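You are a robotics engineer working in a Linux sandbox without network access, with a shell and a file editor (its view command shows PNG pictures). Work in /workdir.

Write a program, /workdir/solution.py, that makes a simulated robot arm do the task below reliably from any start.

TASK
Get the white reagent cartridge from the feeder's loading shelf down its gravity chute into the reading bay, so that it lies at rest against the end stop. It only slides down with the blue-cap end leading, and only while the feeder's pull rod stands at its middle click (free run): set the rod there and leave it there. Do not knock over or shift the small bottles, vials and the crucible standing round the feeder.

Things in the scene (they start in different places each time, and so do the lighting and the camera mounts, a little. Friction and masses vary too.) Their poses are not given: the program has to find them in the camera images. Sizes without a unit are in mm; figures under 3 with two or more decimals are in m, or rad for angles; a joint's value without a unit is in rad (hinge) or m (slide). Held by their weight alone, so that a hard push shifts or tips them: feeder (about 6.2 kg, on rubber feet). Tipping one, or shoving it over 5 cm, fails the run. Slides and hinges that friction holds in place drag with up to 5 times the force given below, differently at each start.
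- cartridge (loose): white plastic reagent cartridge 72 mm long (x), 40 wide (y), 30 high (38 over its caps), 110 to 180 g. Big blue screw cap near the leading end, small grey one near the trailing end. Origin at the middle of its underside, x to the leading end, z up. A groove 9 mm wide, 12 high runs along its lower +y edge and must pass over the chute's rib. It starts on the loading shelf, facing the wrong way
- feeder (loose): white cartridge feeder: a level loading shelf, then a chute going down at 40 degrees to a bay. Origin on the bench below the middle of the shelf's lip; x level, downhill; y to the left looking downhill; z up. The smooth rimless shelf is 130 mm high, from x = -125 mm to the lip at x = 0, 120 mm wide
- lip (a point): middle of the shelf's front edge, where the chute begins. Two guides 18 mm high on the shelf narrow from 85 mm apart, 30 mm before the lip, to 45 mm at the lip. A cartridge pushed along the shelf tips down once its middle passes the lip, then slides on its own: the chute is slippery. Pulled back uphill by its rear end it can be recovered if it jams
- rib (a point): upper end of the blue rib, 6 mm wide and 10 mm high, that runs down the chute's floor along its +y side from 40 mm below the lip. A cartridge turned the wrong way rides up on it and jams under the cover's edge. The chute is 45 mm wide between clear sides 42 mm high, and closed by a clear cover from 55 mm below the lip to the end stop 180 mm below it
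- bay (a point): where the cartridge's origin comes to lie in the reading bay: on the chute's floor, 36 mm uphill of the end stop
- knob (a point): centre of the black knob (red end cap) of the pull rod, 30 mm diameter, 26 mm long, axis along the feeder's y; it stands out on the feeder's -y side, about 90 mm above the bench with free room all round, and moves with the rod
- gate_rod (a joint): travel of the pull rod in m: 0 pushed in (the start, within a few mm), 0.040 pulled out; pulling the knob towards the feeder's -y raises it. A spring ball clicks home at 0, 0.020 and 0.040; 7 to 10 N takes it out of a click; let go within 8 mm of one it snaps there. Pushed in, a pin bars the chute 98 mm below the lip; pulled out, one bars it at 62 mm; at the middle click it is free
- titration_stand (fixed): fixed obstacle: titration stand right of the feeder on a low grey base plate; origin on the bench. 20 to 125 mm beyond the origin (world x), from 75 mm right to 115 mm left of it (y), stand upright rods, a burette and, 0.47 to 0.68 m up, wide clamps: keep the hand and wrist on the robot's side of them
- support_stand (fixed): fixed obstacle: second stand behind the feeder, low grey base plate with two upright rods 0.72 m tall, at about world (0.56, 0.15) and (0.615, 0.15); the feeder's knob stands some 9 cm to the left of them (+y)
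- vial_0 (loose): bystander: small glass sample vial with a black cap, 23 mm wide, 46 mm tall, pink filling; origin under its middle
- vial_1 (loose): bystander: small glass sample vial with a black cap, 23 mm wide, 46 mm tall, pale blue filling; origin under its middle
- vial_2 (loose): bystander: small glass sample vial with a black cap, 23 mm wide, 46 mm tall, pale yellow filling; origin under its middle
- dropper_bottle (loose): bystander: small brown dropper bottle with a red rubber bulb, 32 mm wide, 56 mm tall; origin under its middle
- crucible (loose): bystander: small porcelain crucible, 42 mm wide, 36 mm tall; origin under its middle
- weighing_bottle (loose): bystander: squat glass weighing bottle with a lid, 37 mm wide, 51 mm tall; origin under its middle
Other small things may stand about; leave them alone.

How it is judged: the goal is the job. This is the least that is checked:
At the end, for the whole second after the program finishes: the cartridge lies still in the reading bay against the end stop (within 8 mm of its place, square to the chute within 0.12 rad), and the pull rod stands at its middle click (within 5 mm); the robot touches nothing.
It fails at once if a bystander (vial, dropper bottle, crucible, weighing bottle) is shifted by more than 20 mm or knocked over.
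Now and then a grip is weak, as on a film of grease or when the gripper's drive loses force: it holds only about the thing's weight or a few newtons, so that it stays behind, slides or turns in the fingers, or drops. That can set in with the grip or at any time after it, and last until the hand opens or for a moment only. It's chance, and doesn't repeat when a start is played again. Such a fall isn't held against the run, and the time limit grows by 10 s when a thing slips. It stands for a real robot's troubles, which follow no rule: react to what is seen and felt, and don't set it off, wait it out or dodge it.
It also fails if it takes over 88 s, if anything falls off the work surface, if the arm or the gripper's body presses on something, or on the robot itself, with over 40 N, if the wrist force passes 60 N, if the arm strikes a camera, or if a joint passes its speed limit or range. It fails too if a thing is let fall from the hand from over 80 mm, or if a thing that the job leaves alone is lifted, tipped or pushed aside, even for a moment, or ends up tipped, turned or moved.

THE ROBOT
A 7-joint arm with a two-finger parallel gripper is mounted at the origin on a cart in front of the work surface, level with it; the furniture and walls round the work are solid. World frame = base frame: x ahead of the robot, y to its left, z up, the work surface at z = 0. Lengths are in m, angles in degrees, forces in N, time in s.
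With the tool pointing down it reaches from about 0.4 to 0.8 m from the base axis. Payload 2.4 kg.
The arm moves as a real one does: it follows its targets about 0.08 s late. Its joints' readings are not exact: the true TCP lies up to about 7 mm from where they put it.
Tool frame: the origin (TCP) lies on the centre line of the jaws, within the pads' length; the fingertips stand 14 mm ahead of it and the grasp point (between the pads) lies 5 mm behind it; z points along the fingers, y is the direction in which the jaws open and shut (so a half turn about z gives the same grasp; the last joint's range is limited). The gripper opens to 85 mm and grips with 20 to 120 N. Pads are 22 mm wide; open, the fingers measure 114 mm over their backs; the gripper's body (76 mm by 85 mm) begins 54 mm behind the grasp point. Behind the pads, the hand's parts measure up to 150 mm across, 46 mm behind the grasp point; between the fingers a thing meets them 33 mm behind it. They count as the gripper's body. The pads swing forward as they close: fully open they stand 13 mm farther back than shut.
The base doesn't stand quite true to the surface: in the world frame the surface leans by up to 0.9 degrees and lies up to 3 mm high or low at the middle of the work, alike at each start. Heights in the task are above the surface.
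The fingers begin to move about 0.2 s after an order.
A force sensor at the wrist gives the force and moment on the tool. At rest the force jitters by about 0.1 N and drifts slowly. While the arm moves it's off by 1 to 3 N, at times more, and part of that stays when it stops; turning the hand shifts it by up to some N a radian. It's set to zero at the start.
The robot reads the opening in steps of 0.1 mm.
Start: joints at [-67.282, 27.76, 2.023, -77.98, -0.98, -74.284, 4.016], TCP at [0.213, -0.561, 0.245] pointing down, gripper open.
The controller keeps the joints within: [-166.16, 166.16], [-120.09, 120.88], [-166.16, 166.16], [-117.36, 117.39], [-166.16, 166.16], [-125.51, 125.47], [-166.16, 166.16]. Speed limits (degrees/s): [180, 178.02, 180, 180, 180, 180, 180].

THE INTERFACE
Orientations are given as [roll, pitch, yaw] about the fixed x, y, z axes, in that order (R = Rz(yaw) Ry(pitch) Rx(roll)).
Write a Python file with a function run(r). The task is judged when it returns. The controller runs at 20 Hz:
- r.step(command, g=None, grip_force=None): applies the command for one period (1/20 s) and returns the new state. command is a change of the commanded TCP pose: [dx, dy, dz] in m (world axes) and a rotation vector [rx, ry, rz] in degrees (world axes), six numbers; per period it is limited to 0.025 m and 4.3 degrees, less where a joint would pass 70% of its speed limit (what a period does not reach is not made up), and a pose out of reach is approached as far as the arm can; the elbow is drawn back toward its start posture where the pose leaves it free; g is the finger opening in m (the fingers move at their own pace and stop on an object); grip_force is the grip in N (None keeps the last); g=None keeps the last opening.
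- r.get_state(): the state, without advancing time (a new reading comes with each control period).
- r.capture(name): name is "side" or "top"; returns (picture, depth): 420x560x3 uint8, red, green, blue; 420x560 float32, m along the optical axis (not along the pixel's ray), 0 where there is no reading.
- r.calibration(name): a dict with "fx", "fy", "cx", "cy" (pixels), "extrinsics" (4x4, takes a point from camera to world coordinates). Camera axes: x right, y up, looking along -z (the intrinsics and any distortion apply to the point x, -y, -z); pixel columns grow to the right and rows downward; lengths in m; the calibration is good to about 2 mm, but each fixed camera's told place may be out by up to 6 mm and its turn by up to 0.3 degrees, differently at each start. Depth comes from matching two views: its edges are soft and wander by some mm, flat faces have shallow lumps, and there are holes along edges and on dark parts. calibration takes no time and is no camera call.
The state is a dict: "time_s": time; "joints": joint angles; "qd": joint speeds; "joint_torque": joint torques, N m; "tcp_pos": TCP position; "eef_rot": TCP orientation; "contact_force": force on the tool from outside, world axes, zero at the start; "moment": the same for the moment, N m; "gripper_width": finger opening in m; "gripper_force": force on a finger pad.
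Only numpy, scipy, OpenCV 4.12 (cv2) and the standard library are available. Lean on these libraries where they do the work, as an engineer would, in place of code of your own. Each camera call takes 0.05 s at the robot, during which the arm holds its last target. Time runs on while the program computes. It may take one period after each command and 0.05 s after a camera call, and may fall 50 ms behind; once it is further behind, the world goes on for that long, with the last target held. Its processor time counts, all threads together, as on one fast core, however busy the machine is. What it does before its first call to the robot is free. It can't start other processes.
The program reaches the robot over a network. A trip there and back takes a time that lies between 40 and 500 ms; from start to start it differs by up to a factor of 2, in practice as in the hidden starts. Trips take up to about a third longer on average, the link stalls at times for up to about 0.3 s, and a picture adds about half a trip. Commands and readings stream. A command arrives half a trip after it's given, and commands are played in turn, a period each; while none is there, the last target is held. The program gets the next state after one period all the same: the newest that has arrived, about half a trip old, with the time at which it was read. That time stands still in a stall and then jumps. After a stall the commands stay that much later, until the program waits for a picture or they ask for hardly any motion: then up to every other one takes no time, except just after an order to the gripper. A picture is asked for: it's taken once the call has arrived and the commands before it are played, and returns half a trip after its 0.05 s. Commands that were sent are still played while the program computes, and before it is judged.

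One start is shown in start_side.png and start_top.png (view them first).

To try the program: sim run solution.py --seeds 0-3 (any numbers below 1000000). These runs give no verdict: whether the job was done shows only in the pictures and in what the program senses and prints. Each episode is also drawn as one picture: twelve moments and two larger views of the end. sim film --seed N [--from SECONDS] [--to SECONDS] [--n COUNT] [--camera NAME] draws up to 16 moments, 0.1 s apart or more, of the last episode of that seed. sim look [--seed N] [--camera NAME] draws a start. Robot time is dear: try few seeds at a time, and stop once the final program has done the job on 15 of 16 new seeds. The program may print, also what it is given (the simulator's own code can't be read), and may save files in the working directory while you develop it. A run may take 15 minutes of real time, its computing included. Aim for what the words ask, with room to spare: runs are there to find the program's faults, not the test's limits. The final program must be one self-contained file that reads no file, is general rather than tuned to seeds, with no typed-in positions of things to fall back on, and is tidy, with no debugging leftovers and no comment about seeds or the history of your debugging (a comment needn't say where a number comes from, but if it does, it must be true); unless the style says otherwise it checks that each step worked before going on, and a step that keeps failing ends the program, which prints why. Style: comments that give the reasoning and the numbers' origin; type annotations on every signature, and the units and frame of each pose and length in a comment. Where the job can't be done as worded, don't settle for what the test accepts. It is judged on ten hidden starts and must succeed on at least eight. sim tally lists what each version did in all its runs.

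View /workdir/start_side.png

View /workdir/start_top.png

```bash
cd /workdir; ls -la; sim --help; sim run --help; sim look --help; sim film --help; python3 -c "import sys;print(sys.version)"; nproc
```

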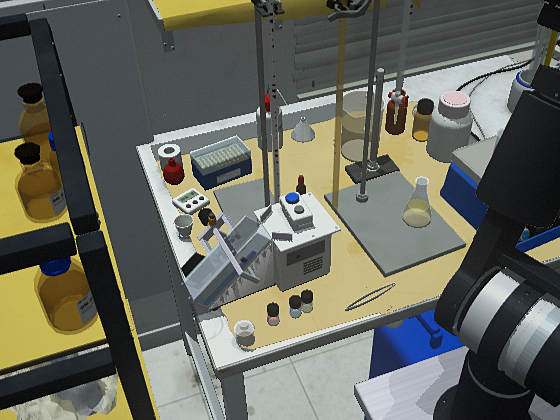

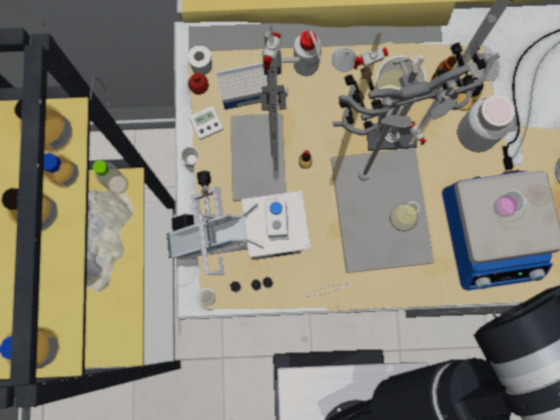

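```text
total 716
drwxr-xr-x  3 agent agent   4096 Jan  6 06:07 .
drwxr-xr-x 23 root  root    4096 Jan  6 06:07 ..
drwxr-xr-x  2 agent agent   4096 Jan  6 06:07 pics
-rw-r--r--  1 agent agent 413984 Jan  1  1970 start_side.png
-rw-r--r--  1 agent agent 299336 Jan  1  1970 start_top.png
usage: sim [-h] {run,look,film,tally} ...

positional arguments:
  {run,look,film,tally}

options:
  -h, --help            show this help message and exit
usage: sim run [-h] [--seeds SEEDS] [--film] program

positional arguments:
  program

options:
  -h, --help     show this help message and exit
  --seeds SEEDS
  --film
usage: sim look [-h] [--seed SEED] [--camera CAMERA]

options:
  -h, --help       show this help message and exit
  --seed SEED
  --camera CAMERA
usage: sim film [-h] [--seed SEED] [--from START] [--to STOP] [--n N]
                [--camera CAMERA]

options:
  -h, --help       show this help message and exit
  --seed SEED
  --from START
  --to STOP
  --n N
  --camera CAMERA
3.13.15 (main, Aug  5 2026, 12:25:43) [GCC 15.3.0]
4
```

```bash
cd /workdir; mkdir -p data; cat > grab.py <<'E'
import numpy as np, time, os
def run(r):
    s=r.get_state(); print(s)
    d={}
    for n in ('side','top'):
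        c=r.calibration(n); print(n,c)
        for k in range(2):
            im,dp=r.capture(n); d[f'{n}_im{k}']=im; d[f'{n}_d{k}']=dp
            print(r.get_state()['time_s'])
        d[n+'_K']=np.array([c['fx'],c['fy'],c['cx'],c['cy']]); d[n+'_T']=np.array(c['extrinsics'])
    i=len(os.listdir('data'))
    np.savez_compressed(f'data/g{i}.npz',**d)
E
sim run grab.py --seeds 0; ls data pics; sim look --seed 1; sim look --seed 1 --camera foo
```

```text
seed 0: ran (2.26 s, 0.11 s of it while the program computed)
  peaks (forces smoothed over 0.04 s; joint_speed as a share of its limit): {'wrist_N': 0.02, 'joint_speed': 0.0}
  printed:
    {'time_s': 0.0, 'joints': array([-67.28289637,  27.76085844,   2.02650648, -78.02918439,
            -0.97458921, -74.28448988,   4.01660635]), 'qd': array([-0.13521869, -0.06895989, -0.1152592 , -0.01018324,  0.08375313,
            0.24145964,  0.01463247]), 'joint_torque': array([ 6.56935654e-02, -3.89914578e+01, -1.48348579e+00,  1.42775761e+01,
           -6.26195402e-01,  1.76358187e-02,  2.80734761e-02]), 'tcp_pos': array([ 0.21284943, -0.5605708 ,  0.24490396]), 'eef_rot': array([-1.79998143e+02,  5.78337637e-02, -6.92062252e+01]), 'contact_force': array([0., 0., 0.]), 'moment': array([-0.00405777, -0.00262471, -0.00610352]), 'gripper_force': 0.0, 'gripper_width': 0.085384}
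    side {'fx': 675.3273931149878, 'fy': 675.3273931149878, 'cx': 287.49336771677224, 'cy': 212.6687051363621, 'extrinsics': array([[-0.37075944,  0.63112966, -0.68133164, -0.44983676],
           [-0.92861102, -0.26361261,  0.2611321 ,  0.47189084],
           [-0.0147994 ,  0.72950925,  0.68381081,  1.00444995],
           [ 0.        ,  0.        ,  0.        ,  1.        ]])}
    0.1583
    0.3833
    top {'fx': 640.0893633781482, 'fy': 640.0893633781482, 'cx': 278.9434186392846, 'cy': 205.64209043254485, 'extrinsics': array([[ 2.58678937e-03,  9.82997696e-01, -1.83599667e-01,
             2.32479174e-01],
           [-9.99996652e-01,  2.53027087e-03, -5.42104867e-04,
             1.53960235e-01],
           [-6.83309457e-05,  1.83600455e-01,  9.83000950e-01,
             1.39268777e+00],
           [ 0.00000000e+00,  0.00000000e+00,  0.00000000e+00,
             1.00000000e+00]])}
    0.5833
    0.8
1 run
data:
g0.npz

pics:
picture: /workdir/pics/look_1.png
refused: cameras: side, top
```

```bash
cd /workdir; sim run grab.py --seeds 1-5 | grep -E "seed|^    0\."; ls data pics; python3 -c "import matplotlib" ; cat > v.py <<'E'
import numpy as np,cv2
rows=[]
for i in range(6):
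    d=np.load(f'data/g{i}.npz')
    a=cv2.resize(d['side_im0'][150:360,160:370],None,fx=3,fy=3,interpolation=cv2.INTER_CUBIC)
    b=cv2.resize(d['top_im0'][130:340,140:350],None,fx=3,fy=3,interpolation=cv2.INTER_CUBIC)
    rows.append(np.vstack([a,b]))
cv2.imwrite('pics/a.png',np.hstack(rows[:3])[...,::-1]);cv2.imwrite('pics/b.png',np.hstack(rows[3:])[...,::-1])
E
python3 v.py
```

View /workdir/pics/a.png

View /workdir/pics/b.png

View /workdir/pics/look_1.png

```text
seed 1: ran (2.13 s, 0.18 s of it while the program computed)
    0.1167
    0.2917
    0.4417
    0.6167
seed 2: ran (2.56 s, 0.33 s of it while the program computed)
    0.1667
    0.3917
    0.625
    0.8667
seed 3: ran (2.26 s, 0.15 s of it while the program computed)
    0.15
    0.35
    0.5417
    0.7583
seed 4: ran (2.13 s, 0.11 s of it while the program computed)
    0.15
    0.325
    0.5
    0.6833
seed 5: ran (2.28 s, 0.12 s of it while the program computed)
    0.1667
    0.375
    0.5917
    0.8083
data:
g0.npz
g1.npz
g2.npz
g3.npz
g4.npz
g5.npz

pics:
look_1.png
Traceback (most recent call last):
  File "<string>", line 1, in <module>
    import matplotlib
ModuleNotFoundError: No module named 'matplotlib'
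```

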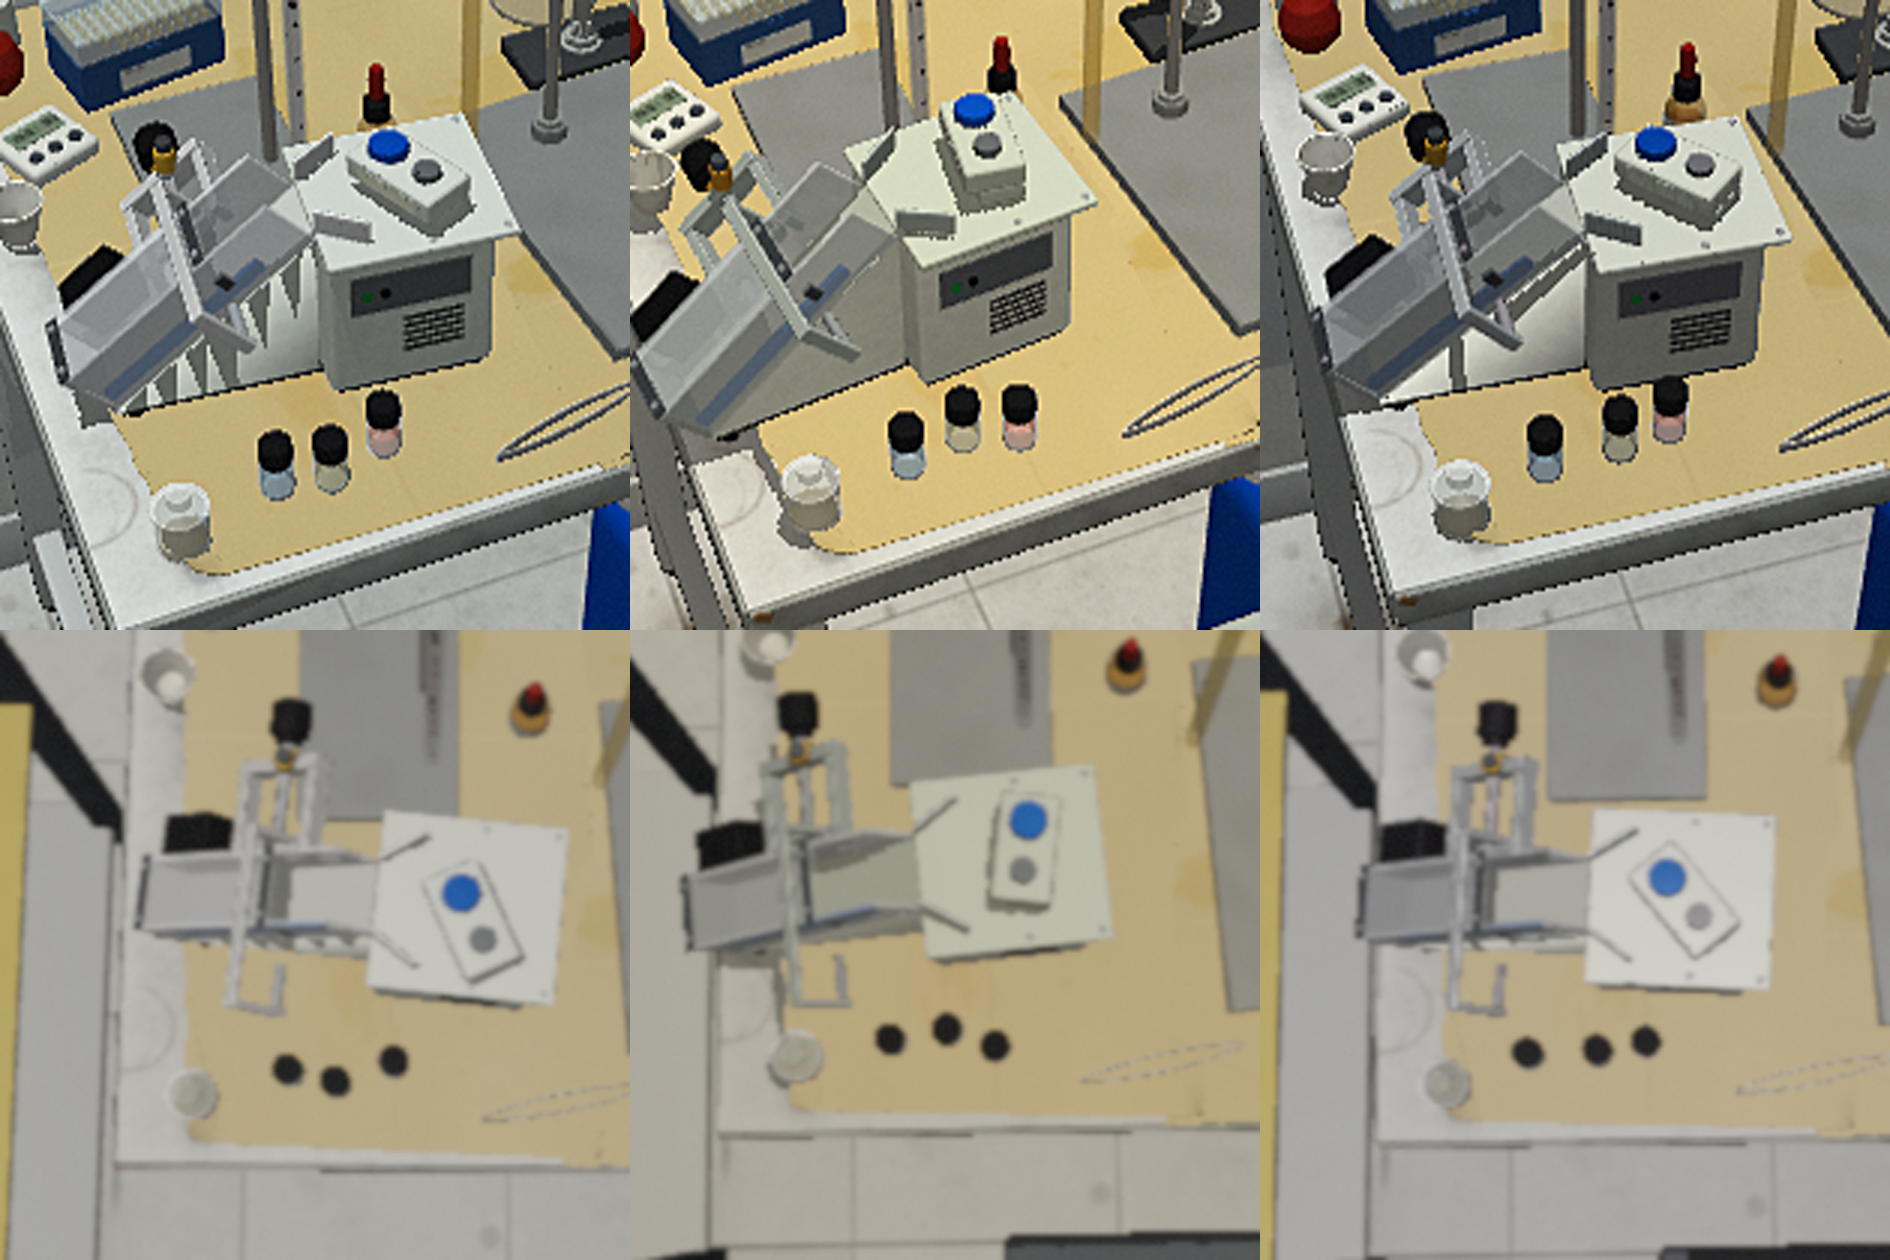

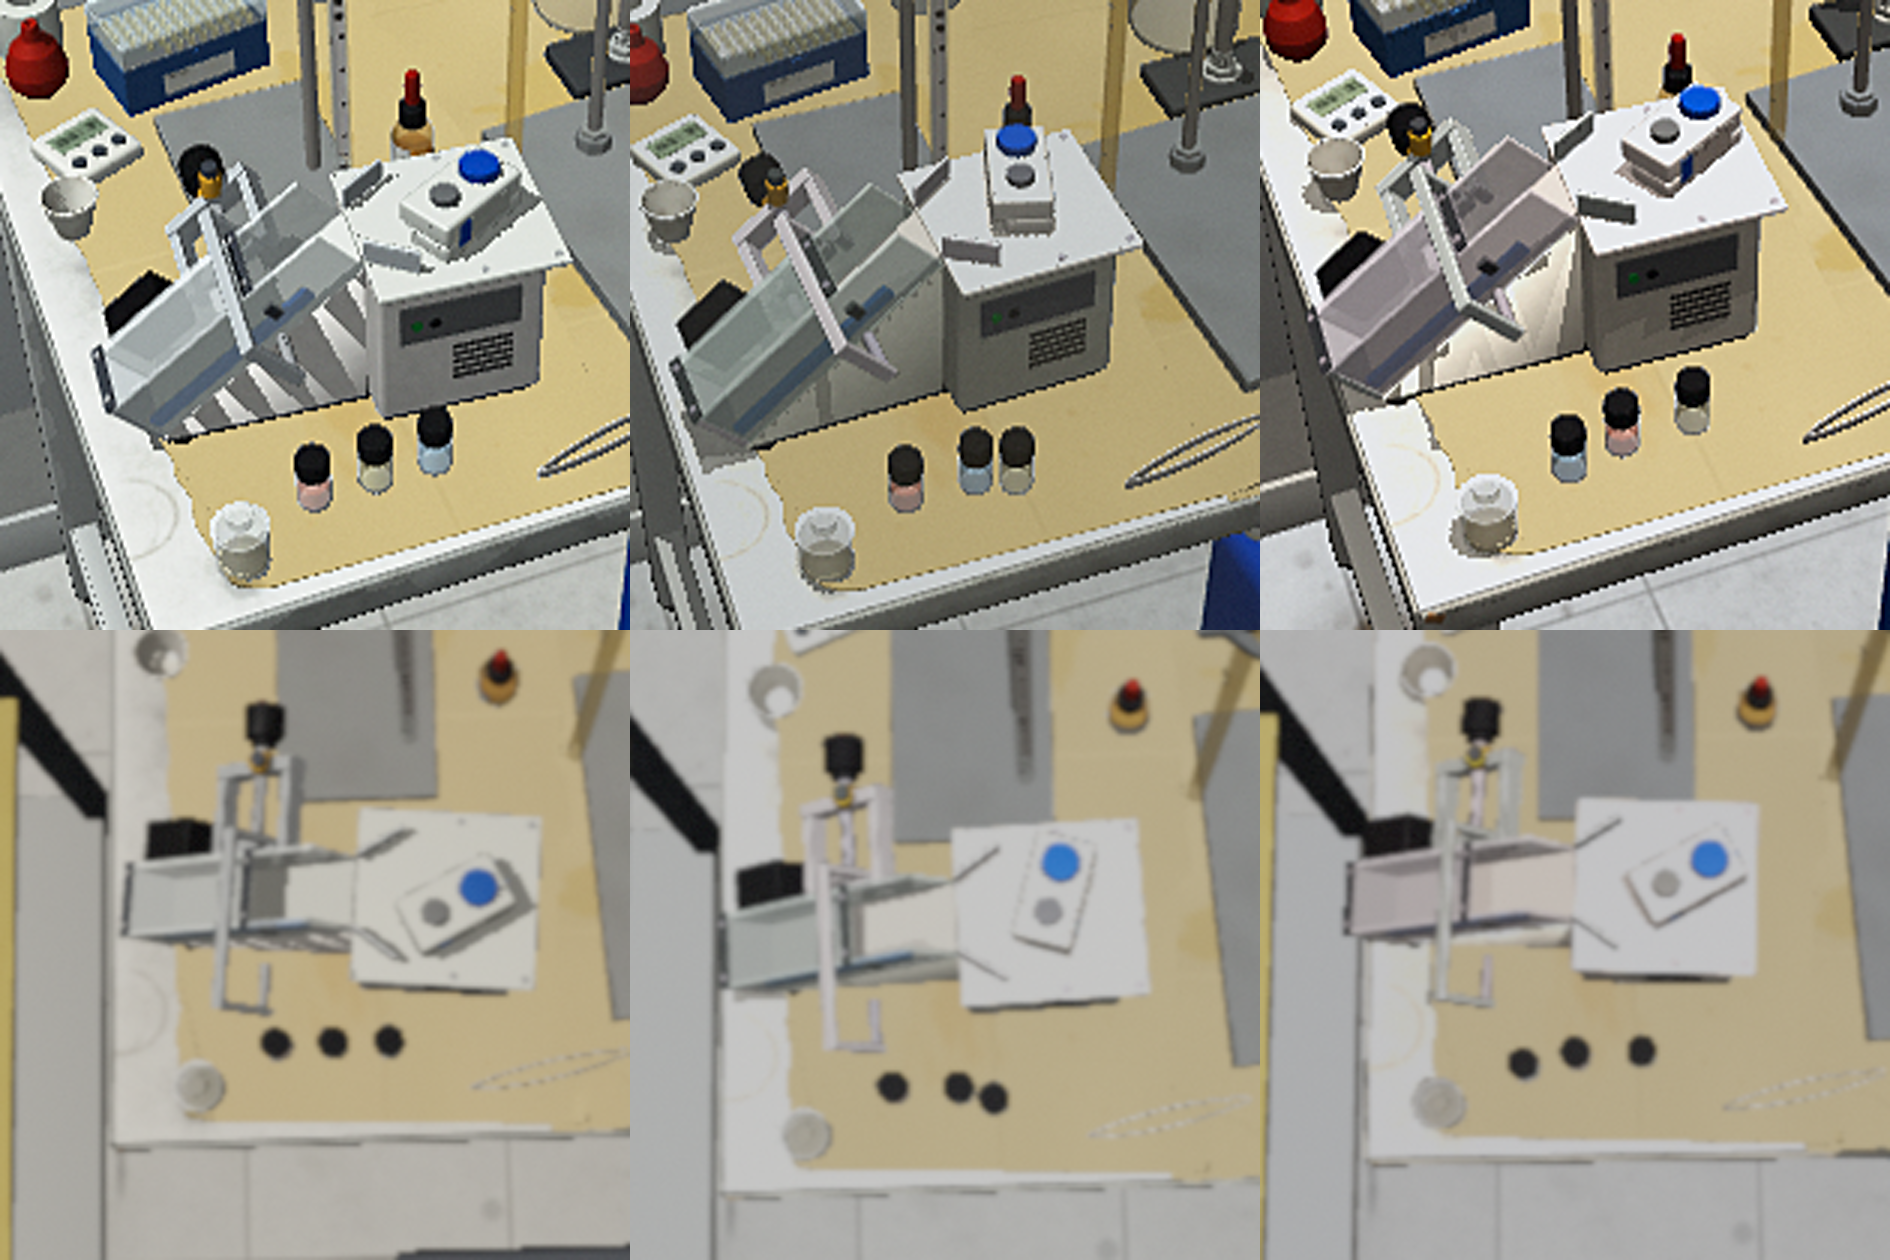

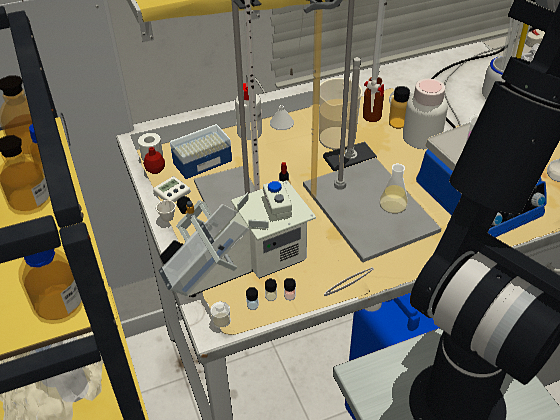

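```bash
cd /workdir; cat > u.py <<'E'
import numpy as np,cv2
def cloud(d,n,k=0):
    fx,fy,cx,cy=d[n+'_K'];T=d[n+'_T'];z=d[f'{n}_d{k}']
    v,u=np.mgrid[:420,:560]
    P=np.stack([(u-cx)/fx*z,-(v-cy)/fy*z,-z],-1)@T[:3,:3].T+T[:3,3]
    P[z==0]=np.nan
    return P
E
cat > v.py <<'E'
from u import *
rows=[]
for i in range(3):
    d=np.load(f'data/g{i}.npz')
    o=[]
    for n,sl in(('side',np.s_[150:360,160:370]),('top',np.s_[130:340,140:350])):
        P=cloud(d,n)[sl]; h=P[...,2]
        c=cv2.applyColorMap(np.clip(np.nan_to_num(h+.01)/.19*255,0,255).astype('u1'),cv2.COLORMAP_TURBO); c[np.isnan(h)]=0
        o.append(cv2.resize(c,None,fx=3,fy=3,interpolation=cv2.INTER_NEAREST))
        im=d[n+'_im0'][sl].astype(int)
        m=(im[...,2]-im[...,0]>70)&(h>.14)&(h<.2)
        print(i,n,m.sum(),np.nanmedian(P[m],0), 'noise',np.nanmedian(abs(cloud(d,n,1)[sl][...,2]-h)))
        m=(abs(h-.13)<.01)&(im.min(-1)>150); print('  shelf',np.nanpercentile(h[m],[10,50,90]))
    rows.append(np.vstack(o))
cv2.imwrite('pics/a.png',np.hstack(rows))
E
python3 v.py
```

View /workdir/pics/a.png

```text
0 side 114 [0.43235135 0.12959942 0.15369779] noise 0.002858701322768331
  shelf [0.12040452 0.12275314 0.13179799]
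0 top 104 [0.43915554 0.12722872 0.1655901 ] noise 0.004121913153143808
  shelf [0.12436745 0.1300197  0.13502899]
1 side 82 [0.45881666 0.13969019 0.1575155 ] noise 0.002920052310924348
  shelf [0.12097254 0.12353082 0.12768757]
1 top 100 [0.45432647 0.15089785 0.16521641] noise 0.004127954499608677
  shelf [0.12289324 0.12801443 0.13412285]
2 side 74 [0.42587059 0.15252413 0.16901785] noise 0.002894149484898856
  shelf [0.12875805 0.13515878 0.13854628]
2 top 97 [0.43173762 0.14964328 0.16555814] noise 0.004377665652656404
  shelf [0.12387026 0.1294943  0.13482877]
```

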